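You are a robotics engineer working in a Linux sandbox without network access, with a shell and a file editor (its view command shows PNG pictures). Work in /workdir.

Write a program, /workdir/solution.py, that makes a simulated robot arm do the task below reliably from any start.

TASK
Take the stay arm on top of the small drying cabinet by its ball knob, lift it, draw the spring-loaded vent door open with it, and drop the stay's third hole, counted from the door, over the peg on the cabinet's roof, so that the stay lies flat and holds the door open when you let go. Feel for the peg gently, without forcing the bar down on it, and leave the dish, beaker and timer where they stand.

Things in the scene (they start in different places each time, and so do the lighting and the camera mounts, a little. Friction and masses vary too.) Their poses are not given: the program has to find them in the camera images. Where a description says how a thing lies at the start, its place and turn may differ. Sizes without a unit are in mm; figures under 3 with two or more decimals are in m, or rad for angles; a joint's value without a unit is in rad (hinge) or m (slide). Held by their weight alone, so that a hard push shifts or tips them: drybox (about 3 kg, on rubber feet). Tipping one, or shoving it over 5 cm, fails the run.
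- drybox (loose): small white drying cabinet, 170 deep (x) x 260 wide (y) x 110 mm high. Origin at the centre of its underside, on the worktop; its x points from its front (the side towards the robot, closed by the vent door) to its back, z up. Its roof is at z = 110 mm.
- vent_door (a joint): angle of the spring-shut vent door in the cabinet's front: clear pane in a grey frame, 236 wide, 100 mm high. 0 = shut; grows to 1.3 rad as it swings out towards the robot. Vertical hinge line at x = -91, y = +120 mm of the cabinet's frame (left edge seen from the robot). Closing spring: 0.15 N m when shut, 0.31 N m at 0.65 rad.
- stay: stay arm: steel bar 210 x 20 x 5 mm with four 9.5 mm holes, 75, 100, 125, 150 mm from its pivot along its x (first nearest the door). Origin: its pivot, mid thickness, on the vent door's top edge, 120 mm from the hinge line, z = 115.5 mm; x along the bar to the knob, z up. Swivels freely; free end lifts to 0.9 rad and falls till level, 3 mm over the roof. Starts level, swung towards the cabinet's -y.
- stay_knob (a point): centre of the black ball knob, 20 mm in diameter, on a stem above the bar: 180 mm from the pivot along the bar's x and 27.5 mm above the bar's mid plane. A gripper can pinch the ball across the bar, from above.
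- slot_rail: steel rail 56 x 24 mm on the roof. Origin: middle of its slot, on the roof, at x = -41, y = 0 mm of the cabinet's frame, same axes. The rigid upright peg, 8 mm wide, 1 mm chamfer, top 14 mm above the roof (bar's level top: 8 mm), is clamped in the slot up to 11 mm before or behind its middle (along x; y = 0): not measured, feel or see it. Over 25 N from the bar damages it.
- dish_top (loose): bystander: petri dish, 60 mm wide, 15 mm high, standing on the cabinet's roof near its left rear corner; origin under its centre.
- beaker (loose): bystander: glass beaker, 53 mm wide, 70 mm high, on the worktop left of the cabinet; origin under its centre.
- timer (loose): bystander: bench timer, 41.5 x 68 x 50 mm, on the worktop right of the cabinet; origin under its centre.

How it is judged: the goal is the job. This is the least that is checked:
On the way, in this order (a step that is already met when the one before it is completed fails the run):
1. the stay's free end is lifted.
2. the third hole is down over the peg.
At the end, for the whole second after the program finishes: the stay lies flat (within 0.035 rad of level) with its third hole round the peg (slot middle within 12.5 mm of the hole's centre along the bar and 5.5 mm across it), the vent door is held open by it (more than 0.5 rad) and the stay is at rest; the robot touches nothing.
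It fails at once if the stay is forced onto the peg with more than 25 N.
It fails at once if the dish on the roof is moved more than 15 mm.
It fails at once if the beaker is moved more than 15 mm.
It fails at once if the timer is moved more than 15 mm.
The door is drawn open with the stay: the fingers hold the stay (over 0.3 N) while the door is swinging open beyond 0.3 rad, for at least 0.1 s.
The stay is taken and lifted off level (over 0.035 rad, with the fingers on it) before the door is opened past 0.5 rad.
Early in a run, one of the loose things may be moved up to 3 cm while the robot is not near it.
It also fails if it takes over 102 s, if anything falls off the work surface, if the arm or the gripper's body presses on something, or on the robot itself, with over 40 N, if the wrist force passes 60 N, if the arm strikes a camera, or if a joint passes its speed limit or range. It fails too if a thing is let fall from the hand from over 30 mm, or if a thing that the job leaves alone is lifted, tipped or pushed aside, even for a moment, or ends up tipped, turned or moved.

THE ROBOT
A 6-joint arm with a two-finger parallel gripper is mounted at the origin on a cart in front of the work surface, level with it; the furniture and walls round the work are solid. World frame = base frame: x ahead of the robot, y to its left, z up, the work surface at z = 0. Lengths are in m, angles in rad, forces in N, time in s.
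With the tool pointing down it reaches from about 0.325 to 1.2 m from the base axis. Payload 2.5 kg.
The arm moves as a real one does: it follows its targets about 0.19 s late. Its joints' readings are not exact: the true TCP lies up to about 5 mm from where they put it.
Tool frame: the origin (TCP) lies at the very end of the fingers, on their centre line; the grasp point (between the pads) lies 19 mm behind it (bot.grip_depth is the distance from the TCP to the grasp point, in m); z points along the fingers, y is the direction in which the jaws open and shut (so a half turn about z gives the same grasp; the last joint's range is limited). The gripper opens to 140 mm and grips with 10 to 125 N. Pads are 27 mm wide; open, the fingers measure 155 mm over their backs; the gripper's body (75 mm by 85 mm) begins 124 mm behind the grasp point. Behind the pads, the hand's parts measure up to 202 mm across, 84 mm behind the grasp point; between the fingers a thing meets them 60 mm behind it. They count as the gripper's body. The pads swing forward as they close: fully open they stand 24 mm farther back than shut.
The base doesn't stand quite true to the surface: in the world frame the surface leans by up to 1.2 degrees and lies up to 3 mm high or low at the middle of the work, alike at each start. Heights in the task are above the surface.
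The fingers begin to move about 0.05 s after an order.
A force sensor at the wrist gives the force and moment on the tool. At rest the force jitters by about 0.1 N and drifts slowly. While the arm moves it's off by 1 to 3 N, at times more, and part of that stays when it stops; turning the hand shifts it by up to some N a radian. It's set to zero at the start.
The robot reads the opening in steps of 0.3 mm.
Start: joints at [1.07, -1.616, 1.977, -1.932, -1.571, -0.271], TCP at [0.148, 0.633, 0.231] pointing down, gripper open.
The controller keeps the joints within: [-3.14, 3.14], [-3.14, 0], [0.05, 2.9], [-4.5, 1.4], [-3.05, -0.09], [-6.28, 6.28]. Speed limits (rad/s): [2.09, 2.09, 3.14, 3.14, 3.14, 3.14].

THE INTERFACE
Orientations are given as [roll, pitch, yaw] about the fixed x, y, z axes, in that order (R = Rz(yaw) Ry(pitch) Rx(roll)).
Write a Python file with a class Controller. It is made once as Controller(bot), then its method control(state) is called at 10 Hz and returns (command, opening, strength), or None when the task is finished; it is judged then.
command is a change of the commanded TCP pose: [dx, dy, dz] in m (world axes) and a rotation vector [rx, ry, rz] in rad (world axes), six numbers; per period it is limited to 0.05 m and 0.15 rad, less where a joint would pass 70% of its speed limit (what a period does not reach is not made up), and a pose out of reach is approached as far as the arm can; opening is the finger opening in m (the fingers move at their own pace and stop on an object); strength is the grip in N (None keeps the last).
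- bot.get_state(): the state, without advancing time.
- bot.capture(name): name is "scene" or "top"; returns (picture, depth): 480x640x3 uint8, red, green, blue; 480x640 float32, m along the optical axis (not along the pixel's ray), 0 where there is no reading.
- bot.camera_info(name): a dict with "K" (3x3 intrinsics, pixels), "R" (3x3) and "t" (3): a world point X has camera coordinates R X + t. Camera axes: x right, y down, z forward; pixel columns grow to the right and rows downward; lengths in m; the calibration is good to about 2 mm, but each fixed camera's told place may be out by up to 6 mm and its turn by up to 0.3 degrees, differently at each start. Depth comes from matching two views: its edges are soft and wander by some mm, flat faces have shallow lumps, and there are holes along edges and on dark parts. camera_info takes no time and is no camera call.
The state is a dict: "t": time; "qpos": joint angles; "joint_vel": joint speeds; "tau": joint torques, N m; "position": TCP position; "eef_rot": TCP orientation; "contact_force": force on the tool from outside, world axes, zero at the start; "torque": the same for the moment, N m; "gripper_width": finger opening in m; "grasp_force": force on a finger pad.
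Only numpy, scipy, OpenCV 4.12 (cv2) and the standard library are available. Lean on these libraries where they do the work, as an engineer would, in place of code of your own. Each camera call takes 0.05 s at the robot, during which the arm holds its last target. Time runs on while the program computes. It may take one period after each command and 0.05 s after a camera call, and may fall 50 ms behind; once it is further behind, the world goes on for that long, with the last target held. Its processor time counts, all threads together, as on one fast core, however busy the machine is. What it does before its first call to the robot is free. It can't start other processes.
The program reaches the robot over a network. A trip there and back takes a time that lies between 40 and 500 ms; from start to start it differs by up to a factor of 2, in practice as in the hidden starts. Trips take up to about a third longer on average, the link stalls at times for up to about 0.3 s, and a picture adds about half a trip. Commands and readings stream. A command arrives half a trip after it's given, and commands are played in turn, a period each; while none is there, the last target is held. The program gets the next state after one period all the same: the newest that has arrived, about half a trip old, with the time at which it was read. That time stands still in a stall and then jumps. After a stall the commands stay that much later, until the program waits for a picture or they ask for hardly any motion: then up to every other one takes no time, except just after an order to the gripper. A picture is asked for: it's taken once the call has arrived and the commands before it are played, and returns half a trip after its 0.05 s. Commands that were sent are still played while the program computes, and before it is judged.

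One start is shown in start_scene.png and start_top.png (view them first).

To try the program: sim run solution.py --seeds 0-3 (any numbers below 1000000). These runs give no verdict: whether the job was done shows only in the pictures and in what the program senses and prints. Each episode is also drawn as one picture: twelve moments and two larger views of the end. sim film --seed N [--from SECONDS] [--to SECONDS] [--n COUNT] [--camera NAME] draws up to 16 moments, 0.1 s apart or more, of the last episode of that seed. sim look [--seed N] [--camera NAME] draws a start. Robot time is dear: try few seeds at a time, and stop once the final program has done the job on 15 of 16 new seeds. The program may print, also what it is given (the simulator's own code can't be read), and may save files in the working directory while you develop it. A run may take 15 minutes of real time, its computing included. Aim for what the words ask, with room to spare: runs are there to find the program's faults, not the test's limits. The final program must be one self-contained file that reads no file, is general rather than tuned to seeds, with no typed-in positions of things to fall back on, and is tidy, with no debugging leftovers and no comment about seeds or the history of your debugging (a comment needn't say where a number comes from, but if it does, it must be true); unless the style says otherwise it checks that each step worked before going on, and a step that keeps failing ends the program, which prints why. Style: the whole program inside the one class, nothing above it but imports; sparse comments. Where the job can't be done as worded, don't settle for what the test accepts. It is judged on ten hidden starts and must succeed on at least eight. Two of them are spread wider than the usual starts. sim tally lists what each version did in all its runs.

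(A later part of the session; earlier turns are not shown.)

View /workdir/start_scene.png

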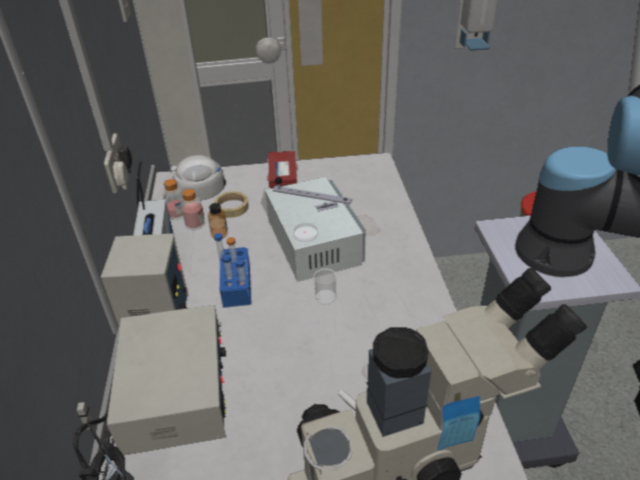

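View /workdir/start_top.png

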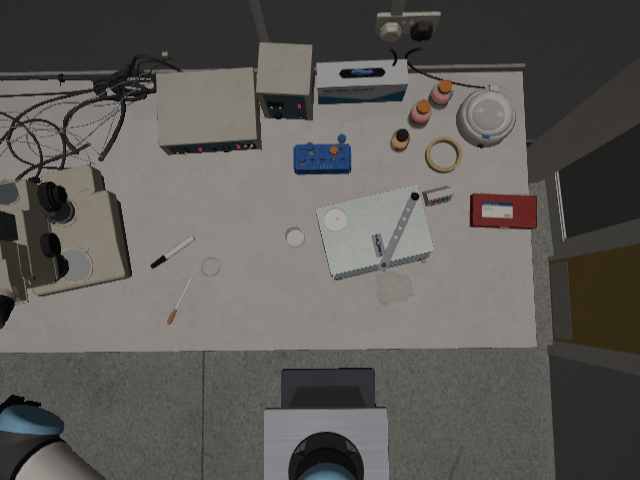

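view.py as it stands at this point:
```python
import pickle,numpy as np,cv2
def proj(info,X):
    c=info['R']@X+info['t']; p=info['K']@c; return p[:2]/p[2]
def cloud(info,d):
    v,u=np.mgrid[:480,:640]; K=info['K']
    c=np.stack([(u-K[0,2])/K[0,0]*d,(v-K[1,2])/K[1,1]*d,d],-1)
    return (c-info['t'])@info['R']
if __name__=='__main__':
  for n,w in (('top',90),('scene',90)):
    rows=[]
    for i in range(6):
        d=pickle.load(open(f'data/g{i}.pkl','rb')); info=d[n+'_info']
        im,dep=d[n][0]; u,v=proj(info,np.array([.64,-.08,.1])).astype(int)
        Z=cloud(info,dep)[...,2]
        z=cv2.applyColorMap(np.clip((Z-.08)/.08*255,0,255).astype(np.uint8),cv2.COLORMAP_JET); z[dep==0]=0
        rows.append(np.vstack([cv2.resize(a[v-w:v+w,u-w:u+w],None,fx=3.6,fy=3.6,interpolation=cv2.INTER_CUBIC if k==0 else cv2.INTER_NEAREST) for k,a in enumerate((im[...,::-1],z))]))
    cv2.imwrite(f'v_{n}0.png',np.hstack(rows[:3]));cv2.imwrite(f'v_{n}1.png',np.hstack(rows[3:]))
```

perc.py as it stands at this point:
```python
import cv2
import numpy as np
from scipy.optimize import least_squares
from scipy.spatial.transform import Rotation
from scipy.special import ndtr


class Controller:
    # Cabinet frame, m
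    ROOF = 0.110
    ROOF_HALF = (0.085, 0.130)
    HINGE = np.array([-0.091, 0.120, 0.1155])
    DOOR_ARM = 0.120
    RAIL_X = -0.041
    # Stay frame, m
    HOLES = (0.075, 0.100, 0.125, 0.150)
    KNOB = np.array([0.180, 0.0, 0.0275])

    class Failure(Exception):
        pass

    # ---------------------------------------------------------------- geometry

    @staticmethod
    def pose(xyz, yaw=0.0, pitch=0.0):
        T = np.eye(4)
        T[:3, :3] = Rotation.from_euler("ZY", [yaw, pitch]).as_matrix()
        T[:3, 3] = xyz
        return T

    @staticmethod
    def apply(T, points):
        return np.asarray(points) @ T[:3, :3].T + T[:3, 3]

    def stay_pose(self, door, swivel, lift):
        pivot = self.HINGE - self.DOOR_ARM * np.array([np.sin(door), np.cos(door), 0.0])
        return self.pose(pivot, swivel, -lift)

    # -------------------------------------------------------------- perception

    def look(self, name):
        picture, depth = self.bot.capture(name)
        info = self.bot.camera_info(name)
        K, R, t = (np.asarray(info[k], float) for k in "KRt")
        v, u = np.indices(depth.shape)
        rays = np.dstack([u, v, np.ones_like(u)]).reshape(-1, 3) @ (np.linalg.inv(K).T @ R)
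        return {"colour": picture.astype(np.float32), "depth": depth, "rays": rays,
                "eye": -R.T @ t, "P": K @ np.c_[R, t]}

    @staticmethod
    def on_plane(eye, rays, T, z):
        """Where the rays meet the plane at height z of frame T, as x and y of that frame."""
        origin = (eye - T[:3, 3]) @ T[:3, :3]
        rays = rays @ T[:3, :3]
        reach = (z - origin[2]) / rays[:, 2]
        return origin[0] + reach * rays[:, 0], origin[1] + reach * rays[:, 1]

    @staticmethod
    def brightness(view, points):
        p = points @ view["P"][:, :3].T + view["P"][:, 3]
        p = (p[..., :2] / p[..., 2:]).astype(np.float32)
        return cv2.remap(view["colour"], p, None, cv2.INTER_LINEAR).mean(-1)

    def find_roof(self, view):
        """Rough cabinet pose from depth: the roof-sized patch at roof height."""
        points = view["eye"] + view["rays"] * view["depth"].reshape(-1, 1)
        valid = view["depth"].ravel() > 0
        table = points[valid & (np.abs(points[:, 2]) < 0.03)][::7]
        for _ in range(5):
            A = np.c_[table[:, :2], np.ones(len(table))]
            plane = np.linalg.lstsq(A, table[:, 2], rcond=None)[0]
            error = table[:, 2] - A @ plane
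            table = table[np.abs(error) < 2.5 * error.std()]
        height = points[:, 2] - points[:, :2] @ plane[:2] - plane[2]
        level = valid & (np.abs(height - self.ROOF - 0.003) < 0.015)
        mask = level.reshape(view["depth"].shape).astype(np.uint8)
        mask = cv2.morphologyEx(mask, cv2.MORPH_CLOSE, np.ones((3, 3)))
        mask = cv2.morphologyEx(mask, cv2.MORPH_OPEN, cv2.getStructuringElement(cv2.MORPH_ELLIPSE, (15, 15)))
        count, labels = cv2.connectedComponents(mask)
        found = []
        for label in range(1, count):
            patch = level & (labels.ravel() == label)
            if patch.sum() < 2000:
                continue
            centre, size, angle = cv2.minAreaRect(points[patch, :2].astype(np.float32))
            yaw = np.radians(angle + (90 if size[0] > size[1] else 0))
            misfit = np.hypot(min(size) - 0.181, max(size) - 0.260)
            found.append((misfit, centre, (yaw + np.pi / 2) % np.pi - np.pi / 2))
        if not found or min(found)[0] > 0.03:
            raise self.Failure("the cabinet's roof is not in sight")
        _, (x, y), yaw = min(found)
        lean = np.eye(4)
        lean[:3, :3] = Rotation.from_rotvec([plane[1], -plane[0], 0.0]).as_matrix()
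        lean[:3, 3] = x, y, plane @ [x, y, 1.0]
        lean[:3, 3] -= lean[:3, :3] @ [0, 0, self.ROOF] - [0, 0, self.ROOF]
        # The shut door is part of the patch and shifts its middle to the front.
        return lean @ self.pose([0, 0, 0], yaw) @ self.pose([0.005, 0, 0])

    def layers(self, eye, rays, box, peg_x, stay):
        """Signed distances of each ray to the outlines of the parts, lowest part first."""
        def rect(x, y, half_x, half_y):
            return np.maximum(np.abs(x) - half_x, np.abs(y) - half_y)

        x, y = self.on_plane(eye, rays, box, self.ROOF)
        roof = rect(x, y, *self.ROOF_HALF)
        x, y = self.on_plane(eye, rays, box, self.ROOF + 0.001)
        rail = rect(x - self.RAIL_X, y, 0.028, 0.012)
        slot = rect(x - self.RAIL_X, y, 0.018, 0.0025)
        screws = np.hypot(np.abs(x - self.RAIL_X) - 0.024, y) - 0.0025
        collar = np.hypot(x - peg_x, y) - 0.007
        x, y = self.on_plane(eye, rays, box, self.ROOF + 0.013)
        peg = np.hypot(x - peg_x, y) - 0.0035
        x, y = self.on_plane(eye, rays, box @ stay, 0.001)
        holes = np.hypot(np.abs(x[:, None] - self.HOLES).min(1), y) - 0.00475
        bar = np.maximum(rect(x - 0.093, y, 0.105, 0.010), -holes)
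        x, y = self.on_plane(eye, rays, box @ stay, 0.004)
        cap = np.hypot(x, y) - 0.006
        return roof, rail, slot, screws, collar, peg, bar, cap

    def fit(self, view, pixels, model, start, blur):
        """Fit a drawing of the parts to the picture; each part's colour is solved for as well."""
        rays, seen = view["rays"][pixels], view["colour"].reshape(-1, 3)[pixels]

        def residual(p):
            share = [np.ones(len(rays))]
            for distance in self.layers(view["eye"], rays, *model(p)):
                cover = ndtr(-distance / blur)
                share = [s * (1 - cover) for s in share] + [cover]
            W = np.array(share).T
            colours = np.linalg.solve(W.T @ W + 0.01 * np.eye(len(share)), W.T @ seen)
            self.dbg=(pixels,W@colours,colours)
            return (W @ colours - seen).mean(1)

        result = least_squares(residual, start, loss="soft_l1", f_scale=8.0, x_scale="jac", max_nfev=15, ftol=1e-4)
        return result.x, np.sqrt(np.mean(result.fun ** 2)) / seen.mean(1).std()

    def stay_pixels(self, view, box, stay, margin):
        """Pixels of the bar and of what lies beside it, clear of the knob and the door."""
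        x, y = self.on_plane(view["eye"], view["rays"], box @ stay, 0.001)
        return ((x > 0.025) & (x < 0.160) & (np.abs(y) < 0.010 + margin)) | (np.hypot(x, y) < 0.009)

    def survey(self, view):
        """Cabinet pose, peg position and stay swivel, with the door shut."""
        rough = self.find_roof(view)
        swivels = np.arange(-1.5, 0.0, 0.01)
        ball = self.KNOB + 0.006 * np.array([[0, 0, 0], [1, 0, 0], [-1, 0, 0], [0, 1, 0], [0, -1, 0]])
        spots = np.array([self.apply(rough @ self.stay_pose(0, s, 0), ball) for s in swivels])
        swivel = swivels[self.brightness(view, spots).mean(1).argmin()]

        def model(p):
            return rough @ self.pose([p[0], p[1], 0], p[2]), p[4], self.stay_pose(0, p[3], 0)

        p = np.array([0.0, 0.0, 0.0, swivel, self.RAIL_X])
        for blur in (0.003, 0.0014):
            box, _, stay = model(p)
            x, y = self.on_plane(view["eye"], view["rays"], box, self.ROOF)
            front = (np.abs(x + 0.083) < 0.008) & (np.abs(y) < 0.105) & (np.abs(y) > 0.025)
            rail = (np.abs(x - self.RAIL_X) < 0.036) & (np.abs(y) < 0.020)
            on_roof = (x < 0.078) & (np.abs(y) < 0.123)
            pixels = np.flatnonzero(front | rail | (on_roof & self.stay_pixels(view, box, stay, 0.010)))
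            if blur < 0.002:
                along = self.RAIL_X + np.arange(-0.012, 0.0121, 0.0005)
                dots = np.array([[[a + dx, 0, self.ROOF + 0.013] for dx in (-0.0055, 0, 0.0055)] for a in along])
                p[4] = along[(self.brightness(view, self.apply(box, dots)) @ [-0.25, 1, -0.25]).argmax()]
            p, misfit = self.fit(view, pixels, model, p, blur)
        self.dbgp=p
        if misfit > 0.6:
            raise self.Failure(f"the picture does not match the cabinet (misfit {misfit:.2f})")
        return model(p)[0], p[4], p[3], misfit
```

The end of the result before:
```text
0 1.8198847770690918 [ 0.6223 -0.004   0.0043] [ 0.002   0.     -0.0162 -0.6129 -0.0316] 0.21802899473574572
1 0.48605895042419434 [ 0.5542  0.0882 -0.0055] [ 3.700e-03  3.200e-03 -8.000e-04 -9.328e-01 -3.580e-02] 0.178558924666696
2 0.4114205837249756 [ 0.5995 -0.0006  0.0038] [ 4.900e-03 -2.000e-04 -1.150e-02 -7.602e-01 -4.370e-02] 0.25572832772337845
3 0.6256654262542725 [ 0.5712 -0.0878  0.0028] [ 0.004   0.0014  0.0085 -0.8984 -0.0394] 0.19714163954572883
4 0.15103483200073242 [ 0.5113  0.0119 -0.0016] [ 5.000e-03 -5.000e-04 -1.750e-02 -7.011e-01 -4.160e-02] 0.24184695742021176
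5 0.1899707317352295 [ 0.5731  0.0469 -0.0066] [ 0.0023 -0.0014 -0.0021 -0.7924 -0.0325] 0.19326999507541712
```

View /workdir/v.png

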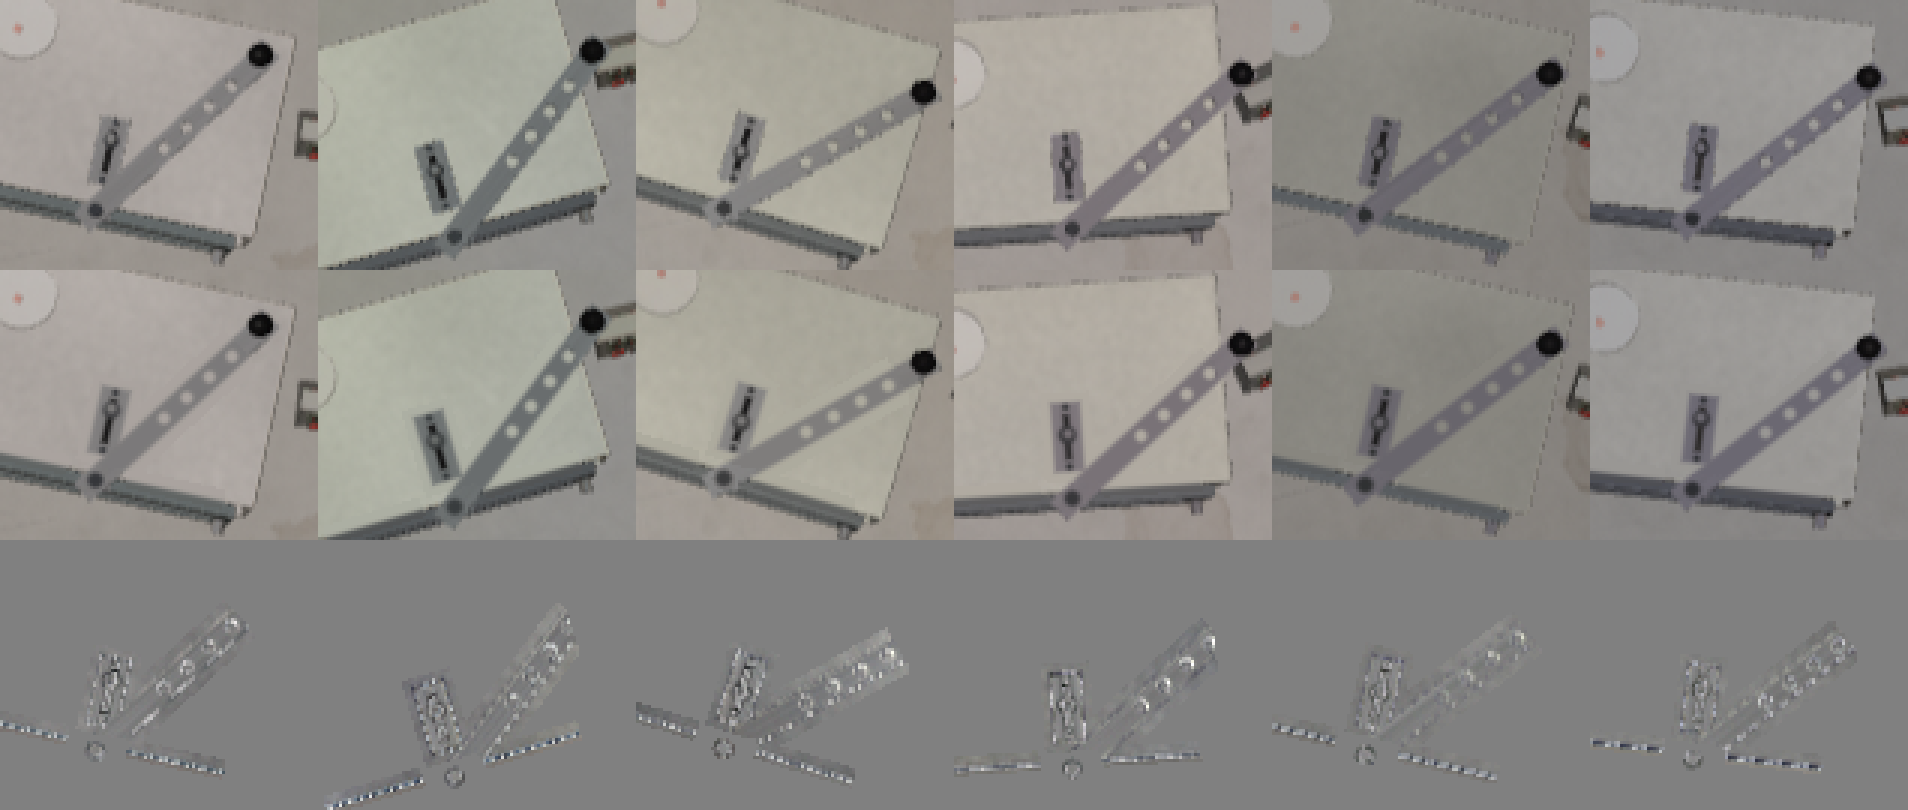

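```bash
cd /workdir; cp perc.py p1.py; sed -i 's/self.pose(\[0.005, 0, 0\])/self.pose([0.008, 0, 0])/' p1.py; cat >> p1.py <<'E'

    def track(self, view, box, peg_x, door, swivel, lift):
        def model(p):
            return box, peg_x, self.stay_pose(p[0], p[1], lift)
        p = np.array([door, swivel])
        for blur, margin in ((0.004, 0.016), (0.0025,0.01),(0.0014, 0.007)):
            pixels = np.flatnonzero(self.stay_pixels(view, box, model(p)[2], margin))
            p, misfit = self.fit(view, pixels, model, p, blur)
        return p[0], p[1], misfit

    def __init__(self, bot):
        self.bot = bot
        self.opening, self.strength = 0.05, 20.0
        self.steps = self.job()
        self.log=[]; self.views={}; self.tag=''

    def control(self, state):
        self.state = state
        self.log.append((self.tag,state,getattr(self,'position',None)))
        c = next(self.steps, None)
        if c is None:
            import pickle,os
            i=0
            while os.path.exists(f'/workdir/data/r{i}.pkl'): i+=1
            pickle.dump((self.log,self.views),open(f'/workdir/data/r{i}.pkl','wb')); print('saved',i)
            return None
        return c, self.opening, self.strength

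    def snap(self,tag):
        self.views[tag]={n:(self.bot.capture(n),self.bot.camera_info(n)) for n in('top','scene')}

    def step(self, position, rotation):
        command = np.r_[position - self.position, (rotation * self.rotation.inv()).as_rotvec()]
        self.position, self.rotation = position, rotation
        return command

    def glide(self, path, seconds):
        n = max(1, round(seconds * 10))
        for k in range(1, n + 1):
            yield self.step(*path((1 - np.cos(np.pi * k / n)) / 2))

    def move(self, position, rotation, seconds):
        p0, r0 = self.position, self.rotation
        turn = (rotation * r0.inv()).as_rotvec()
        yield from self.glide(lambda s: (p0 + s * (position - p0), Rotation.from_rotvec(s * turn) * r0), seconds)

    def hold(self, seconds):
        for _ in range(round(seconds*10)):
            yield np.zeros(6)

    def hand(self, box, door, swivel, lift):
        knob = self.apply(box @ self.stay_pose(door, swivel, lift), self.KNOB)
        rot = Rotation.from_matrix(box[:3,:3]) * Rotation.from_euler("ZYX", [swivel, 0.45, np.pi])
        return knob + rot.apply([0, 0, 0.013]), rot

    def job(self):
        self.position = np.array(self.state['position']); self.rotation = Rotation.from_euler('xyz', self.state['eef_rot'])
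        box, peg, sw, mf = self.survey(self.look('top'))
        print(self.bot.get_state()['t'], box[:3,3], peg, sw, mf)
        p, r = self.hand(box, 0, sw, 0)
        yield from self.move(p + r.apply([0,0,-0.10]), r, 4.5)
        yield from self.hold(1)
        print('err', self.state['position']-self.position)
        self.snap('high')
        box, peg, sw, mf = self.survey(self.look('top'))
        print(self.bot.get_state()['t'], box[:3,3], peg, sw, mf)
        p, r = self.hand(box, 0, sw, 0)
        self.tag='down'
        yield from self.move(p, r, 2.5)
        yield from self.hold(1)
        self.snap('open')
        self.opening=0.0; self.tag='close'
        yield from self.hold(2)
        print('width',self.state['gripper_width'],self.state['grasp_force'],self.state['contact_force'])
        self.snap('shut')
        print('track',self.track(self.look('top'),box,peg,0,sw,0))
        def aim(lift):
            hole=lambda q:self.apply(self.stay_pose(q[0],q[1],lift),[.125,0,-.0025])[:2]-[peg,0]
            return least_squares(hole,[.65,-.2]).x
        d1,s1=aim(.12)
        self.tag='lift'
        yield from self.glide(lambda s:self.hand(box,.06*s,sw,.18*s),1.5)
        self.tag='draw'
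        yield from self.glide(lambda s:self.hand(box,.06+(d1-.06)*s,sw+(s1-sw)*s,.18-.06*s**3),4)
        yield from self.hold(1)
        self.snap('hover')
        for k in range(3):
            d,s,mf=self.track(self.look('top'),box,peg,d1,s1,.12)
            e=self.hand(box,d1,s1,.12)[0]-self.hand(box,d,s,.12)[0]
            print(self.bot.get_state()['t'],'track',d,s,mf,d1,s1,e*1000, self.state['contact_force'])
            e[2]=0
            yield from self.move(self.position+e,self.rotation,.6)
            yield from self.hold(.8)
        self.snap('aligned')
        self.tag='lower'
        off=self.position-self.hand(box,d1,s1,.12)[0]
        f0=self.state['contact_force']
        for lift in np.arange(.12,0.004,-.001):
            yield self.step(self.hand(box,*aim(lift),lift)[0]+off,self.rotation)
            if np.linalg.norm(self.state['contact_force']-f0)>5: print('stop',lift);break
        yield from self.hold(1)
        self.snap('low')
        self.opening=.05; self.tag='rel'
        yield from self.hold(1.5)
        yield from self.move(self.position+self.rotation.apply([0,0,-.1]),self.rotation,1.5)
        yield from self.hold(1)
        self.snap('end')
E
cat > show.py <<'E'
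import sys,pickle,numpy as np,cv2
from view import proj
log,views=pickle.load(open(f'data/r{sys.argv[1]}.pkl','rb'))
X=log[-1][1]['position']*[1,1,0]+[-.06,0,.13]
rows=[]
for n in('top','scene'):
    r=[]
    for t,v in views.items():
        (im,d),info=v[n]; u,w=proj(info,X).astype(int)
        a=cv2.resize(im[w-75:w+75,u-75:u+75,::-1],None,fx=3.2,fy=3.2,interpolation=cv2.INTER_CUBIC); cv2.putText(a,t,(5,20),0,.7,(0,0,255),2); r.append(a)
    while len(r)%4: r.append(r[0]*0)
    rows+=[np.hstack(r[i:i+4]) for i in range(0,len(r),4)]
cv2.imwrite('v.png',np.vstack(rows))
np.set_printoptions(precision=2,suppress=True,linewidth=200)
for t,s,p in log[::int(sys.argv[2])]:
    if t: print(t,round(s['t'],2),s['position']*1000,(p-s['position'])*1000,s['contact_force'],round(s['gripper_width']*1000,1),round(s['grasp_force'],1))
E
sim run p1.py --seeds 0; python3 show.py 0 3
```

View /workdir/v.png

```text
seed 0: ran (49.51 s, 1.36 s of it while the program computed)
  peaks (forces smoothed over 0.04 s; joint_speed as a share of its limit): {'wrist_N': 3.88, 'joint_speed': 0.37}
  printed:
    0.9667 [ 5.99450664e-01 -5.51296086e-04  3.75560462e-03] -0.0437405525506646 -0.7602292280074313 0.2558008936976428
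    err [1.13762262e-05 1.69291885e-05 1.56176607e-05]
    7.9417 [ 5.99449242e-01 -5.56121098e-04  3.91145373e-03] -0.043748714831224556 -0.7603322168908389 0.25636807407950996
    width 0.017696 20.33970057964325 [ 0.74656177 -3.18276243 -0.34036318]
    track (np.float64(0.0019809089949576813), np.float64(-0.7356515729239909), np.float64(0.3090029051817798))
    23.5167 track 0.6464036360742867 -0.1786940390317125 0.3211110254474083 0.6690531736813252 -0.2094937234091821 [-4.02297608 -2.41405444 -0.02713842] [ 3.52144299 -3.70514758 -0.98990685]
    25.4917 track 0.6650347877400045 -0.20358351210636946 0.30205706154955686 0.6690531736813252 -0.2094937234091821 [-0.75643449 -0.48675519 -0.00500488] [ 4.63455542 -2.88983578 -0.74837032]
    27.4917 track 0.6705648014676526 -0.21119761051873517 0.3152262886645081 0.6690531736813252 -0.2094937234091821 [0.24298284 0.10483254 0.00176128] [ 4.65233534 -2.99430047 -0.82231069]
    saved 0
seed 0 drawn, picture: /workdir/pics/film_7_0.png
1 run
down 8.14 [ 618.46 -162.87  225.76] [-0.34  0.57 -1.43] [ 0.51 -2.75 -0.69] 49.9 0.0
down 8.44 [ 618.35 -162.6   225.21] [-1.89  3.29 -8.07] [ 0.24 -2.93 -0.61] 49.9 0.0
down 8.72 [ 617.38 -160.91  220.99] [ -3.76   6.73 -16.17] [ 0.6  -3.08  0.06] 49.9 0.0
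down 9.03 [ 615.01 -156.62  210.67] [ -5.01   8.97 -21.57] [ 0.39 -3.57  0.62] 49.9 0.0
down 9.32 [ 611.92 -151.06  197.3 ] [ -5.83  10.43 -25.09] [ 0.61 -3.05 -0.91] 49.9 0.0
down 9.62 [ 608.   -144.03  180.39] [ -5.54   9.93 -23.89] [ 1.69 -3.03 -0.16] 49.9 0.0
down 9.93 [ 604.11 -137.02  163.53] [ -4.49   8.03 -19.35] [-0.04 -2.41 -1.06] 49.9 0.0
down 10.24 [ 600.77 -131.05  149.2 ] [ -2.82   5.06 -12.21] [-0.44 -2.23 -0.4 ] 49.9 0.0
down 10.53 [ 598.61 -127.17  139.91] [-0.98  1.77 -4.34] [ 0.74 -2.98 -0.46] 49.9 0.0
down 10.82 [ 597.72 -125.57  136.03] [-0.09  0.17 -0.46] [ 0.36 -3.14 -0.68] 49.9 0.0
down 11.12 [ 597.64 -125.4   135.6 ] [-0.01 -0.   -0.03] [ 0.39 -2.92 -0.59] 49.9 0.0
down 11.41 [ 597.62 -125.38  135.57] [ 0.01 -0.03 -0.01] [ 0.53 -2.98 -0.59] 49.9 0.0
close 12.56 [ 597.63 -125.39  135.57] [-0.   -0.01 -0.  ] [ 0.47 -2.84 -0.65] 45.8 0.0
close 12.86 [ 597.66 -125.42  135.6 ] [-0.04  0.02 -0.04] [ 0.76 -3.19 -0.49] 17.7 20.3
close 13.16 [ 597.67 -125.44  135.61] [-0.04  0.04 -0.04] [ 0.76 -3.22 -0.4 ] 17.7 20.3
close 13.46 [ 597.67 -125.42  135.6 ] [-0.04  0.02 -0.03] [ 0.77 -3.15 -0.46] 17.7 20.3
close 13.76 [ 597.68 -125.43  135.61] [-0.05  0.03 -0.04] [ 0.75 -3.16 -0.43] 17.7 20.3
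close 14.05 [ 597.68 -125.43  135.62] [-0.06  0.03 -0.05] [ 0.67 -3.11 -0.44] 17.7 20.3
lift 15.68 [ 597.67 -125.42  135.6 ] [-0.15  0.09  0.32] [ 0.9  -3.17 -0.39] 17.7 20.3
lift 15.97 [ 597.66 -125.43  135.67] [-1.67  1.17  5.22] [ 0.92 -3.22 -0.53] 17.7 20.3
lift 16.26 [ 596.98 -125.04  138.04] [-3.94  3.08 11.88] [ 1.73 -4.69 -1.59] 17.7 20.3
lift 16.58 [ 594.49 -123.16  145.96] [-4.85  4.13 13.5 ] [ 1.37 -4.56 -1.73] 17.7 20.3
lift 16.88 [ 591.23 -120.45  155.51] [-4.06  3.72 10.38] [ 2.19 -4.78 -1.33] 17.7 20.3
draw 17.19 [ 588.22 -117.75  163.64] [-1.55  1.63  3.59] [ 1.62 -4.84 -1.45] 17.7 20.3
draw 17.44 [ 587.01 -116.62  166.79] [-0.1   2.15  0.44] [ 1.45 -4.8  -1.84] 17.7 20.3
draw 17.79 [ 586.91 -115.54  167.27] [ 0.52  4.75 -0.05] [ 1.39 -4.96 -1.44] 17.7 20.3
draw 18.08 [ 587.29 -112.89  167.26] [ 0.87  7.9  -0.08] [ 1.79 -4.43 -1.5 ] 17.7 20.3
draw 18.38 [ 587.94 -108.3   167.26] [ 1.09 11.28 -0.21] [ 2.09 -4.5  -0.67] 17.7 20.3
draw 18.69 [ 588.75 -101.35  167.17] [ 1.24 14.35 -0.43] [ 1.68 -4.42 -1.57] 17.7 20.3
draw 18.96 [589.5  -94.28 167.04] [ 1.47 19.02 -0.91] [ 2.11 -4.12 -1.37] 17.7 20.3
draw 19.29 [590.57 -82.52 166.58] [ 1.39 20.13 -1.46] [ 1.7  -4.65 -1.46] 17.7 20.3
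draw 19.57 [591.51 -71.36 165.9 ] [ 1.45 22.19 -2.24] [ 2.67 -4.67 -1.47] 17.7 20.3
draw 19.89 [592.62 -57.21 164.61] [ 1.29 20.69 -2.75] [ 1.78 -4.77 -1.51] 17.7 20.4
draw 20.17 [593.53 -45.25 163.18] [ 1.22 19.84 -3.24] [ 3.05 -4.89 -1.06] 17.7 20.4
draw 20.49 [594.54 -32.09 161.17] [ 0.89 15.36 -2.96] [ 2.42 -4.08 -1.21] 17.7 20.4
draw 20.78 [595.33 -22.16 159.37] [ 0.55 10.95 -2.37] [ 2.49 -4.51 -0.81] 17.7 20.4
draw 21.04 [595.85 -15.5  158.01] [ 0.18  6.19 -1.45] [ 2.9  -3.93 -1.08] 17.7 20.4
draw 21.38 [596.25 -10.54 156.9 ] [-0.22  1.22 -0.35] [ 3.2  -3.69 -0.84] 17.7 20.4
draw 21.69 [596.34  -9.54 156.68] [-0.31  0.22 -0.12] [ 3.44 -3.74 -1.02] 17.7 20.4
draw 21.99 [596.34  -9.5  156.66] [-0.32  0.19 -0.1 ] [ 3.59 -3.76 -1.03] 17.7 20.4
draw 23.72 [596.33  -9.5  156.67] [-1.31 -0.41 -0.11] [ 3.47 -3.57 -1.06] 17.7 20.4
draw 24.02 [595.89  -9.79 156.67] [-3.62 -1.78 -0.11] [ 3.48 -3.41 -1.24] 17.7 20.4
draw 24.29 [593.91 -10.95 156.69] [-1.91 -0.78 -0.13] [ 4.49 -3.32 -1.07] 17.7 20.4
draw 24.62 [592.56 -11.77 156.71] [-0.56  0.05 -0.15] [ 4.63 -2.86 -0.82] 17.7 20.4
draw 24.88 [592.44 -11.86 156.71] [-0.44  0.13 -0.15] [ 4.63 -2.89 -0.75] 17.7 20.4
draw 25.77 [592.42 -11.86 156.72] [-0.79 -0.11 -0.16] [ 4.6  -2.87 -0.81] 17.7 20.4
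draw 26.05 [592.29 -11.93 156.72] [-1.05 -0.28 -0.16] [ 4.56 -2.98 -0.74] 17.7 20.4
draw 26.38 [591.82 -12.25 156.72] [-0.57  0.04 -0.16] [ 4.82 -3.04 -0.78] 17.7 20.4
draw 26.7 [591.7  -12.33 156.73] [-0.46  0.12 -0.17] [ 4.75 -2.82 -0.86] 17.7 20.4
draw 27.57 [591.69 -12.33 156.72] [-0.43  0.13 -0.16] [ 4.75 -2.88 -0.86] 17.7 20.4
draw 27.89 [591.69 -12.33 156.73] [-0.26  0.19 -0.17] [ 4.71 -2.97 -0.8 ] 17.7 20.4
draw 28.18 [591.77 -12.25 156.71] [-0.28  0.14 -0.15] [ 4.54 -2.87 -0.91] 17.7 20.4
draw 28.42 [591.87 -12.22 156.72] [-0.38  0.11 -0.16] [ 4.36 -2.79 -0.73] 17.7 20.4
draw 28.79 [591.91 -12.24 156.71] [-0.42  0.13 -0.15] [ 4.54 -2.84 -0.9 ] 17.7 20.4
lower 29.97 [591.91 -12.22 156.71] [-0.39  0.09 -0.32] [ 4.6  -2.76 -0.86] 17.7 20.4
lower 30.15 [591.91 -12.21 156.71] [-0.29  0.02 -0.85] [ 4.46 -2.96 -0.87] 17.7 20.4
lower 30.57 [592.   -12.26 156.32] [-0.28  0.02 -0.99] [ 4.64 -3.12 -0.74] 17.7 20.4
lower 30.82 [592.11 -12.33 155.83] [-0.3   0.02 -1.02] [ 4.81 -3.   -0.78] 17.7 20.4
lower 31.17 [592.22 -12.44 155.26] [-0.31  0.08 -0.98] [ 4.77 -3.05 -0.72] 17.7 20.4
lower 31.47 [592.3  -12.47 154.71] [-0.3   0.05 -0.96] [ 4.64 -2.93 -0.58] 17.7 20.4
lower 31.77 [592.41 -12.52 154.21] [-0.32  0.04 -0.98] [ 4.89 -2.84 -0.71] 17.7 20.4
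lower 32.06 [592.51 -12.59 153.69] [-0.32  0.05 -0.99] [ 4.8  -2.86 -0.55] 17.7 20.4
lower 32.33 [592.6  -12.64 153.18] [-0.31  0.04 -1.02] [ 4.83 -3.09 -0.79] 17.7 20.4
lower 32.65 [592.71 -12.7  152.59] [-0.33  0.05 -0.95] [ 4.91 -3.17 -0.67] 17.7 20.4
lower 32.97 [592.79 -12.76 152.05] [-0.32  0.06 -0.94] [ 4.78 -3.13 -0.67] 17.7 20.4
lower 33.25 [592.9  -12.83 151.53] [-0.33  0.07 -0.95] [ 5.01 -2.92 -0.57] 17.7 20.4
lower 33.56 [592.99 -12.87 150.99] [-0.33  0.05 -0.94] [ 4.92 -3.13 -0.55] 17.7 20.4
lower 33.87 [593.09 -12.93 150.44] [-0.33  0.05 -0.93] [ 4.87 -2.99 -0.64] 17.7 20.4
lower 34.15 [593.16 -12.98 149.95] [-0.31  0.05 -0.96] [ 4.99 -3.05 -0.6 ] 17.7 20.4
lower 34.46 [593.25 -13.03 149.39] [-0.31  0.04 -0.93] [ 4.89 -3.01 -0.64] 17.7 20.4
lower 34.77 [593.36 -13.1  148.86] [-0.33  0.06 -0.93] [ 4.92 -2.86 -0.62] 17.7 20.4
lower 35.05 [593.46 -13.15 148.37] [-0.34  0.06 -0.98] [ 4.89 -3.04 -0.76] 17.7 20.4
lower 35.37 [593.54 -13.19 147.8 ] [-0.32  0.04 -0.94] [ 4.96 -2.92 -0.47] 17.7 20.4
lower 35.67 [593.63 -13.24 147.27] [-0.32  0.05 -0.95] [ 4.82 -3.07 -0.61] 17.7 20.4
lower 35.97 [593.72 -13.3  146.75] [-0.33  0.05 -0.95] [ 4.8  -3.11 -0.61] 17.7 20.4
lower 36.23 [593.8  -13.35 146.28] [-0.32  0.05 -1.02] [ 4.8  -3.09 -0.69] 17.7 20.4
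lower 36.53 [593.9  -13.42 145.74] [-0.32  0.06 -1.01] [ 5.13 -3.09 -0.74] 17.7 20.4
lower 36.87 [593.99 -13.45 145.14] [-0.33  0.05 -0.95] [ 4.62 -3.1  -0.65] 17.7 20.4
lower 37.16 [594.1  -13.5  144.65] [-0.35  0.04 -1.  ] [ 4.76 -2.98 -0.6 ] 17.7 20.4
lower 37.46 [594.19 -13.57 144.09] [-0.34  0.07 -0.97] [ 4.84 -3.16 -0.69] 17.7 20.4
lower 37.75 [594.26 -13.62 143.58] [-0.33  0.06 -0.99] [ 4.89 -3.21 -0.67] 17.7 20.4
lower 38.07 [594.35 -13.65 143.  ] [-0.32  0.05 -0.95] [ 4.73 -2.95 -0.66] 17.7 20.4
lower 38.33 [594.41 -13.71 142.52] [-0.3   0.06 -1.  ] [ 4.97 -3.12 -0.72] 17.7 20.4
lower 38.62 [594.53 -13.75 142.02] [-0.33  0.05 -1.04] [ 4.79 -3.09 -0.73] 17.7 20.4
lower 38.97 [594.62 -13.81 141.41] [-0.34  0.06 -0.96] [ 4.96 -2.93 -0.77] 17.7 20.4
lower 39.25 [594.68 -13.85 140.89] [-0.31  0.05 -0.98] [ 4.68 -2.85 -0.75] 17.7 20.4
lower 39.57 [594.77 -13.89 140.32] [-0.31  0.05 -0.95] [ 4.71 -2.91 -0.82] 17.7 20.4
lower 39.85 [594.87 -13.94 139.81] [-0.33  0.05 -0.98] [ 4.83 -3.03 -0.67] 17.7 20.4
lower 40.14 [594.93 -13.97 139.28] [-0.29  0.03 -0.99] [ 4.8  -2.99 -0.76] 17.7 20.4
lower 40.46 [595.04 -14.04 138.74] [-0.32  0.06 -0.98] [ 4.87 -2.77 -0.69] 17.7 20.4
lower 40.77 [595.13 -14.11 138.17] [-0.33  0.08 -0.95] [ 4.69 -2.87 -0.7 ] 17.7 20.4
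lower 41.03 [595.19 -14.13 137.68] [-0.3   0.05 -1.  ] [ 4.54 -2.79 -0.68] 17.7 20.4
lower 41.34 [595.29 -14.17 137.14] [-0.31  0.06 -0.99] [ 4.68 -2.76 -0.76] 17.7 20.4
lower 41.66 [595.38 -14.23 136.58] [-0.4   0.11 -0.44] [ 4.65 -2.7  -0.63] 17.7 20.4
lower 41.95 [595.4  -14.24 136.34] [-0.43  0.12 -0.2 ] [ 4.58 -2.82 -0.46] 17.7 20.4
lower 42.26 [595.41 -14.24 136.31] [-0.44  0.12 -0.17] [ 4.57 -2.7  -0.42] 17.7 20.4
rel 43.35 [595.4  -14.22 136.31] [-0.43  0.1  -0.17] [ 4.56 -2.75 -0.45] 17.7 20.4
rel 43.66 [594.98 -14.12 136.17] [-0.01 -0.   -0.02] [ 0.93 -2.06 -0.49] 49.9 0.0
rel 43.88 [594.96 -14.11 136.16] [ 0.01 -0.01 -0.02] [ 1.02 -2.12 -0.55] 49.9 0.0
rel 44.27 [594.96 -14.1  136.15] [ 0.01 -0.02 -0.01] [ 0.99 -2.   -0.57] 49.9 0.0
rel 44.58 [594.97 -14.1  136.16] [ 0.   -0.01 -0.02] [ 1.   -1.97 -0.54] 49.9 0.0
rel 44.88 [594.96 -14.11 136.15] [ 1.63 -0.9   3.9 ] [ 0.99 -1.99 -0.61] 49.9 0.0
rel 45.18 [595.31 -14.3  137.13] [ 9.   -4.98 21.62] [ 0.98 -2.23 -0.77] 49.9 0.0
rel 45.48 [599.97 -16.85 148.33] [15.65 -8.66 37.76] [ 0.06 -2.46 -1.28] 49.9 0.0
rel 45.74 [608.56 -21.59 168.89] [17.61 -9.75 42.73] [ 0.64 -1.68 -1.32] 49.9 0.0
rel 46.05 [618.84 -27.26 193.76] [13.1  -7.26 31.83] [ 1.47 -3.25 -1.37] 49.9 0.0
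rel 46.38 [628.83 -32.78 217.82] [ 3.53 -1.96  8.75] [ 0.95 -1.48 -0.66] 49.9 0.0
rel 46.67 [632.12 -34.6  225.94] [ 0.23 -0.15  0.63] [ 0.9  -1.84 -0.68] 49.9 0.0
rel 46.98 [632.36 -34.73 226.57] [-0.01 -0.01  0.  ] [ 1.1  -2.1  -0.64] 49.9 0.0
```

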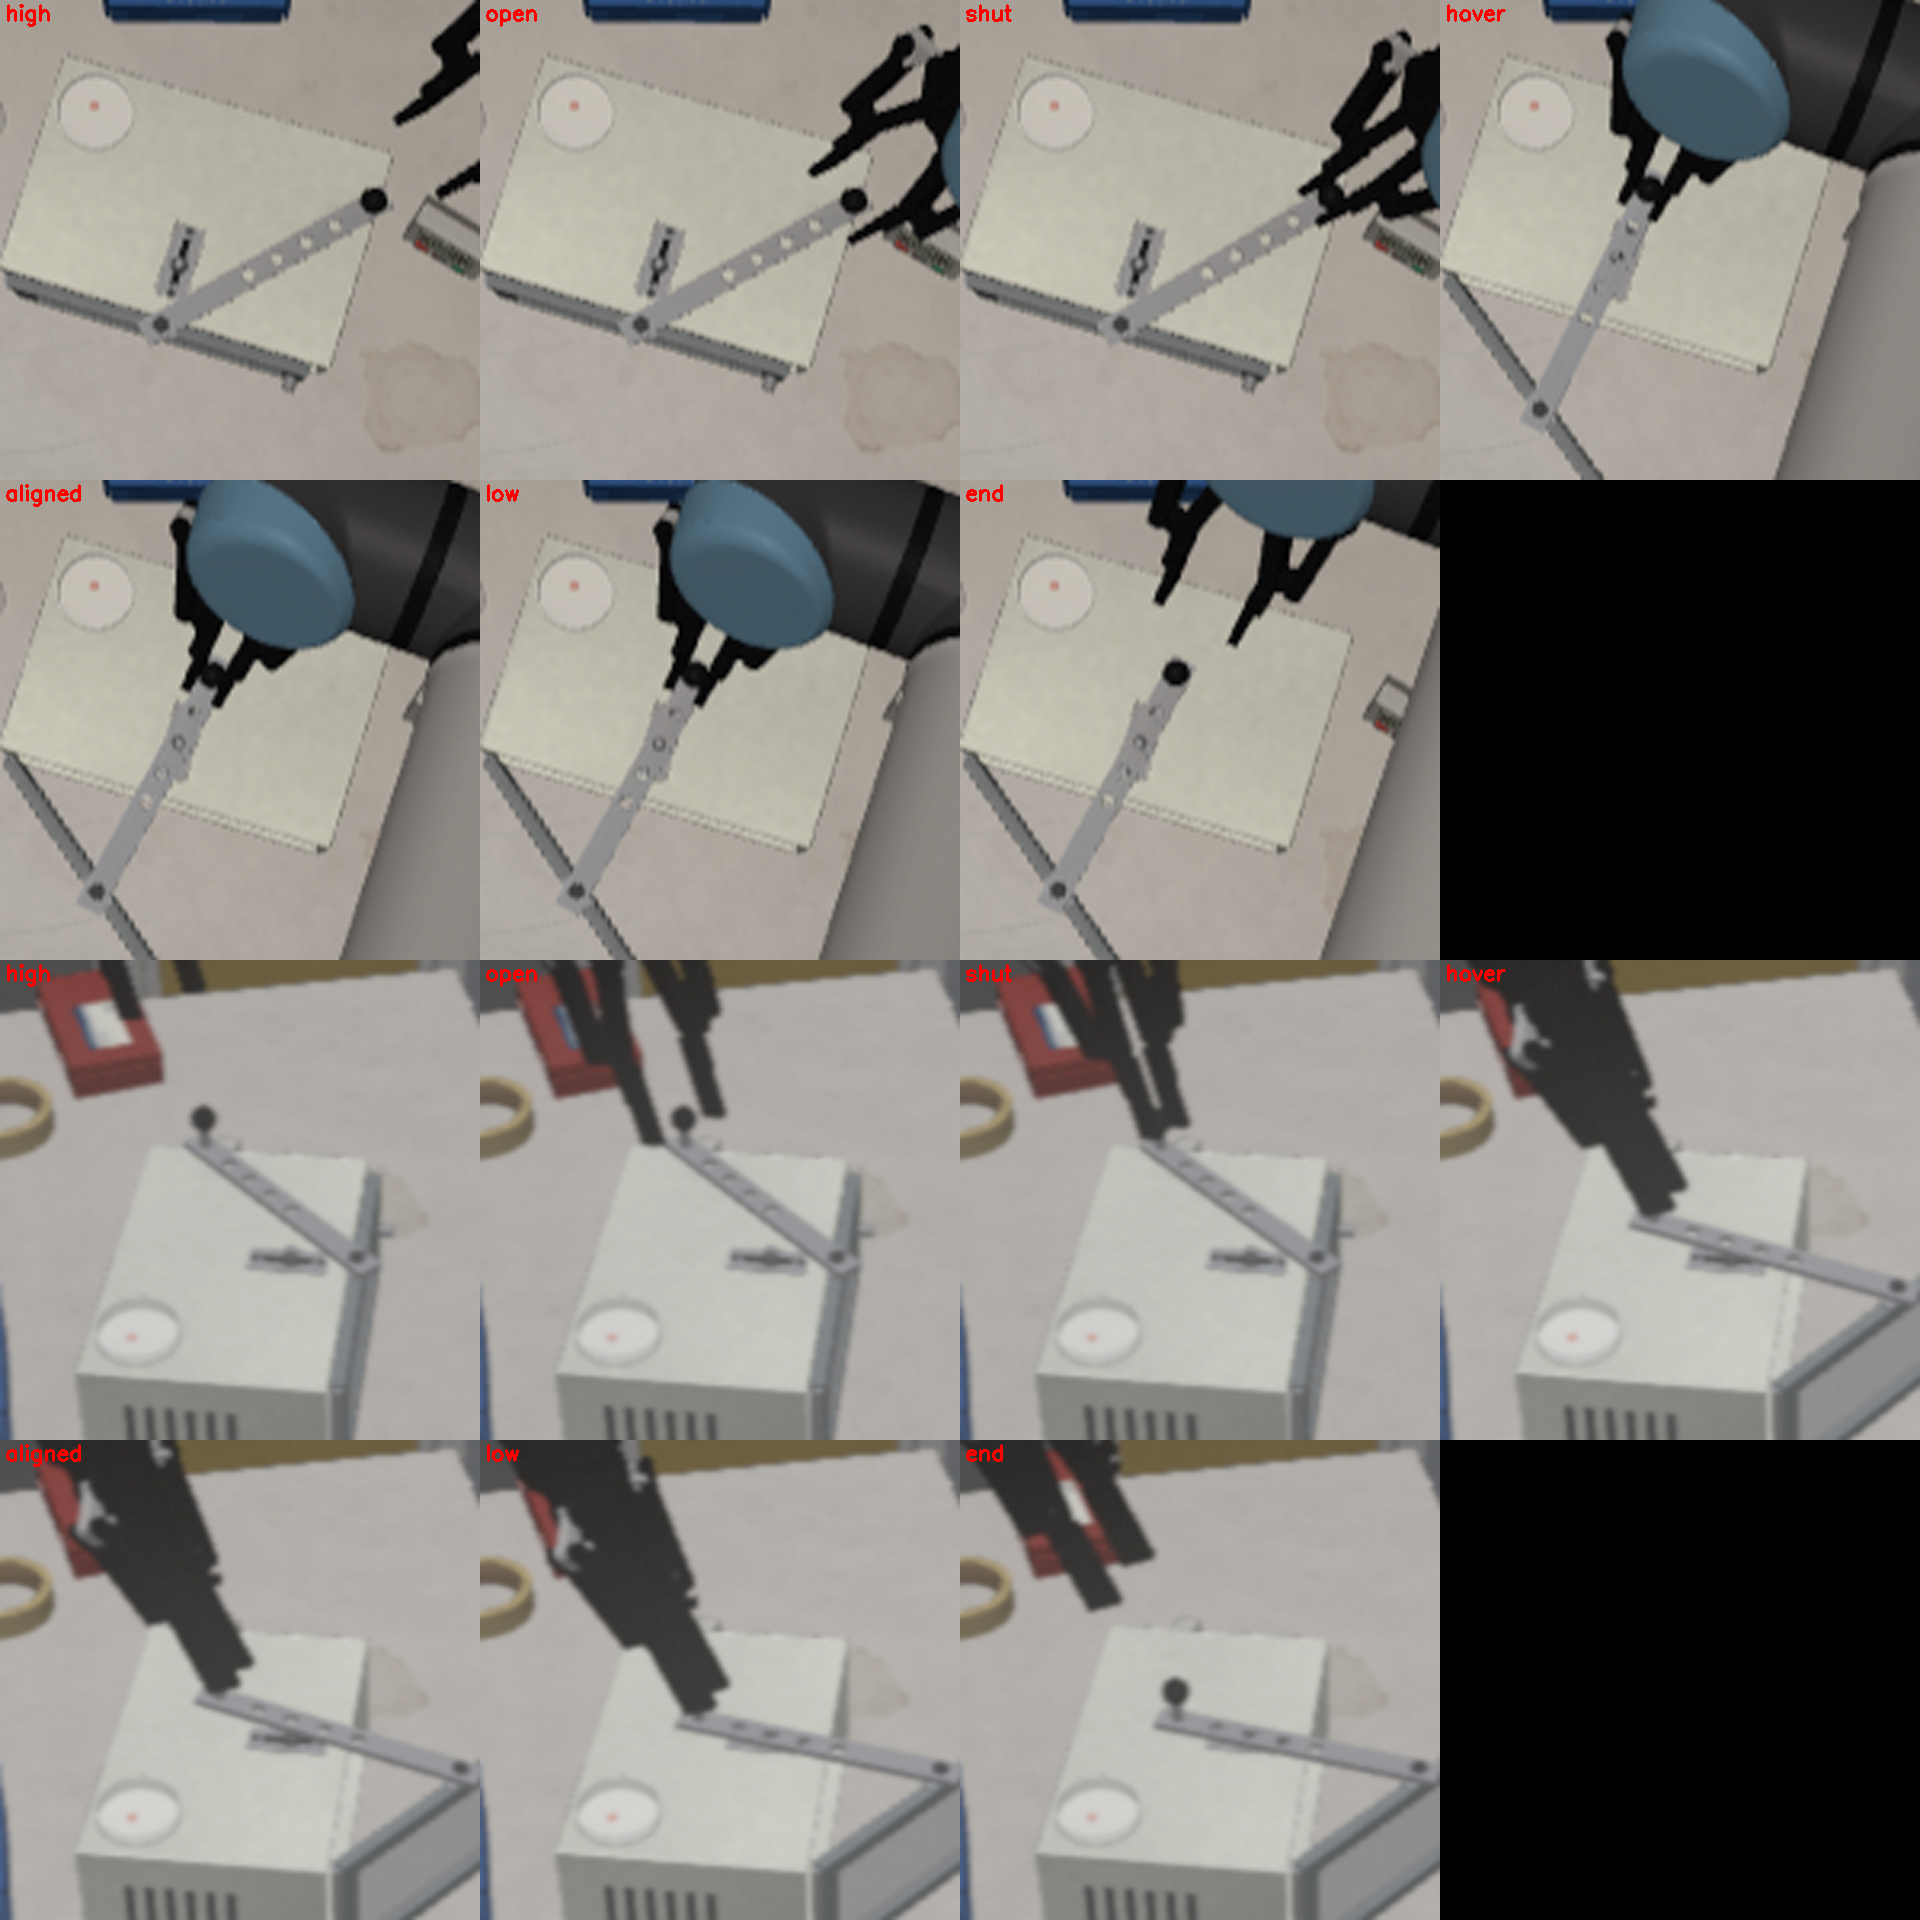

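```bash
cd /workdir; cat > occ.py <<'E'
import numpy as np
from scipy.optimize import least_squares
from scipy.spatial.transform import Rotation as Ro
d=[.1807,0,0,.17415,.11985,.11655];a=[0,-.6127,-.57155,0,0,0];al=[np.pi/2,0,0,np.pi/2,-np.pi/2,0]
def fk(q):
    T=np.diag([-1.,-1,1,1]);o=[]
    for i in range(6):
        c,s=np.cos(q[i]),np.sin(q[i]);ca,sa=np.cos(al[i]),np.sin(al[i])
        T=T@np.array([[c,-s*ca,s*sa,a[i]*c],[s,c*ca,-c*sa,a[i]*s],[0,sa,ca,d[i]],[0,0,0,1]]);o.append(T)
    return o
q0=np.array([1.07,-1.616,1.977,-1.932,-1.571,-.271]);T=fk(q0)[-1];print(T.round(3))
L=T[2,3]-.231; Rf=T[:3,:3].T@Ro.from_euler('xyz',[np.pi,0,1.341]).as_matrix()
def ik(p,R):
    def f(q):
        T=fk(q)[-1];return np.r_[T[:3,3]+L*T[:3,2]-p,Ro.from_matrix(T[:3,:3]@Rf@R.T).as_rotvec()]
    return least_squares(f,[-.3,-1.5,1.8,-2,-1.57,0]).x
def clear(q,pts):
    F=fk(q);o=[f[:3,3] for f in F];n=F[0][:3,2]
    caps=[(o[0]+.176*n,o[1]+.176*n,.075),(o[1]+.176*n,o[1],.07),(o[1]+.039*n,o[2]+.039*n,.05),(o[2]-.02*n,o[3]+.02*n,.05),(o[3]-.03*F[3][:3,2],o[4],.05),(o[4],o[5],.05)]
    eye=np.array([.41,0,1.41]);m=1
    for A,B,r in caps:
        S=A+np.linspace(0,1,30)[:,None]*(B-A)-eye
        for p in pts:
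            u=(p-eye)/np.linalg.norm(p-eye); m=min(m,np.linalg.norm(S-np.outer(S@u,u),axis=1).min()-r)
    return m
for tilt in(.45,.6):
 for x,y in((.6,0),(.48,-.13),(.48,.13),(.66,-.13),(.66,.13)):
  for yaw in(-.4,0,.2,.4):
    Rz=Ro.from_euler('z',yaw);W=lambda v:Rz.apply(v)+[x,y,0]
    k=W([.013,-.011,.16]);pts=[W([-.175,.026,.116]),W([-.1,.012,.12]),W([-.02,-.004,.13])]
    rad=np.arctan2(k[1],k[0]);r=[]
    for h in(yaw-.2,rad-.3,rad-.5,rad-.7,rad-.9):
        q=ik(k,Ro.from_euler('ZYX',[h,tilt,np.pi]).as_matrix());r.append(clear(q,pts)*1000)
    print(tilt,x,y,yaw,'bar-rad %.2f'%(yaw-.2-rad),np.round(r),q.round(2))
E
python3 occ.py
```

```text
[[ 0.974 -0.228  0.     0.148]
 [-0.228 -0.974  0.     0.634]
 [ 0.    -0.    -1.     0.474]
 [ 0.     0.     0.     1.   ]]
0.45 0.6 0 -0.4 bar-rad -0.58 [53. 56. 54. 51. 49.] [-0.44 -1.45  1.92 -1.63 -1.37  0.44]
0.45 0.6 0 0 bar-rad -0.18 [43. 53. 54. 49. 44.] [-0.43 -1.44  1.91 -1.63 -1.37  0.44]
0.45 0.6 0 0.2 bar-rad 0.01 [ 4. 31. 47. 47. 41.] [-0.43 -1.44  1.9  -1.63 -1.37  0.44]
0.45 0.6 0 0.4 bar-rad 0.21 [-31.   9.  27.  43.  37.] [-0.42 -1.44  1.9  -1.63 -1.37  0.44]
0.45 0.48 -0.13 -0.4 bar-rad -0.31 [44. 44. 49. 54. 59.] [-0.77 -1.61  2.08 -1.63 -1.39  0.38]
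0.45 0.48 -0.13 0 bar-rad 0.08 [31. 41. 44. 47. 50.] [-0.76 -1.6   2.08 -1.63 -1.39  0.38]
0.45 0.48 -0.13 0.2 bar-rad 0.27 [-6. 39. 41. 43. 45.] [-0.75 -1.6   2.08 -1.63 -1.39  0.38]
0.45 0.48 -0.13 0.4 bar-rad 0.47 [-42.  21.  36.  38.  40.] [-0.75 -1.6   2.08 -1.63 -1.39  0.38]
0.45 0.48 0.13 -0.4 bar-rad -0.83 [ 1. 22. 12.  4.  1.] [-0.26 -1.63  2.1  -1.63 -1.4   0.37]
0.45 0.48 0.13 0 bar-rad -0.44 [22. 31. 18.  7. -1.] [-0.25 -1.61  2.09 -1.63 -1.4   0.38]
0.45 0.48 0.13 0.2 bar-rad -0.24 [11. 16. 21.  8. -3.] [-0.24 -1.61  2.08 -1.63 -1.39  0.38]
0.45 0.48 0.13 0.4 bar-rad -0.05 [-27.  -6.  11.   8.  -5.] [-0.24 -1.61  2.08 -1.63 -1.39  0.38]
0.45 0.66 -0.13 -0.4 bar-rad -0.39 [89. 88. 88. 87. 84.] [-0.59 -1.33  1.78 -1.62 -1.35  0.48]
0.45 0.66 -0.13 0 bar-rad 0.01 [38. 63. 79. 83. 78.] [-0.58 -1.33  1.77 -1.62 -1.35  0.48]
0.45 0.66 -0.13 0.2 bar-rad 0.20 [ 0. 41. 58. 74. 74.] [-0.58 -1.32  1.77 -1.62 -1.35  0.48]
0.45 0.66 -0.13 0.4 bar-rad 0.40 [-36.  22.  39.  55.  69.] [-0.57 -1.32  1.77 -1.62 -1.35  0.48]
0.45 0.66 0.13 -0.4 bar-rad -0.77 [53. 48. 65. 57. 47.] [-0.21 -1.34  1.79 -1.62 -1.35  0.48]
0.45 0.66 0.13 0 bar-rad -0.38 [47. 39. 59. 59. 48.] [-0.2  -1.33  1.78 -1.62 -1.35  0.48]
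0.45 0.66 0.13 0.2 bar-rad -0.18 [10. 20. 37. 54. 47.] [-0.2  -1.33  1.77 -1.62 -1.35  0.48]
0.45 0.66 0.13 0.4 bar-rad 0.02 [-27.  -1.  16.  32.  45.] [-0.19 -1.33  1.77 -1.62 -1.35  0.48]
0.6 0.6 0 -0.4 bar-rad -0.58 [109.  74.  99. 106. 101.] [-0.47 -1.37  1.85 -1.49 -1.32  0.38]
0.6 0.6 0 0 bar-rad -0.18 [41. 53. 73. 92. 97.] [-0.46 -1.36  1.84 -1.49 -1.32  0.38]
0.6 0.6 0 0.2 bar-rad 0.01 [-1. 31. 51. 71. 90.] [-0.46 -1.36  1.83 -1.49 -1.32  0.39]
0.6 0.6 0 0.4 bar-rad 0.21 [-39.  10.  31.  51.  71.] [-0.45 -1.36  1.83 -1.49 -1.32  0.39]
0.6 0.48 -0.13 -0.4 bar-rad -0.31 [100. 100. 104. 107. 109.] [-0.8  -1.53  2.02 -1.5  -1.36  0.32]
0.6 0.48 -0.13 0 bar-rad 0.08 [ 26.  62.  80.  98. 101.] [-0.79 -1.52  2.02 -1.5  -1.36  0.33]
0.6 0.48 -0.13 0.2 bar-rad 0.27 [-14.  41.  60.  79.  96.] [-0.78 -1.52  2.01 -1.5  -1.36  0.33]
0.6 0.48 -0.13 0.4 bar-rad 0.47 [-43.  23.  43.  62.  80.] [-0.78 -1.52  2.01 -1.5  -1.35  0.33]
0.6 0.48 0.13 -0.4 bar-rad -0.83 [57. 42. 68. 61. 55.] [-0.29 -1.54  2.03 -1.5  -1.36  0.32]
0.6 0.48 0.13 0 bar-rad -0.44 [49. 33. 56. 63. 54.] [-0.28 -1.53  2.02 -1.5  -1.36  0.32]
0.6 0.48 0.13 0.2 bar-rad -0.24 [ 8. 13. 33. 54. 53.] [-0.27 -1.53  2.02 -1.5  -1.36  0.32]
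0.6 0.48 0.13 0.4 bar-rad -0.05 [-34.  -9.  12.  32.  50.] [-0.27 -1.52  2.02 -1.5  -1.36  0.33]
0.6 0.66 -0.13 -0.4 bar-rad -0.39 [108.  98. 111. 121. 135.] [-0.62 -1.26  1.7  -1.47 -1.3   0.42]
0.6 0.66 -0.13 0 bar-rad 0.01 [ 33.  64.  84. 104. 122.] [-0.61 -1.25  1.69 -1.47 -1.3   0.42]
0.6 0.66 -0.13 0.2 bar-rad 0.20 [ -8.  43.  64.  83. 102.] [-0.61 -1.25  1.69 -1.47 -1.3   0.42]
0.6 0.66 -0.13 0.4 bar-rad 0.40 [-45.  23.  44.  65.  84.] [-0.6  -1.25  1.69 -1.47 -1.3   0.42]
0.6 0.66 0.13 -0.4 bar-rad -0.77 [106.  48.  73.  98. 101.] [-0.24 -1.27  1.71 -1.47 -1.3   0.42]
0.6 0.66 0.13 0 bar-rad -0.38 [ 49.  39.  63.  83. 100.] [-0.23 -1.26  1.7  -1.47 -1.3   0.42]
0.6 0.66 0.13 0.2 bar-rad -0.18 [ 8. 20. 41. 61. 81.] [-0.23 -1.26  1.7  -1.47 -1.3   0.42]
0.6 0.66 0.13 0.4 bar-rad 0.02 [-32.  -1.  20.  41.  60.] [-0.22 -1.25  1.69 -1.47 -1.3   0.42]
```

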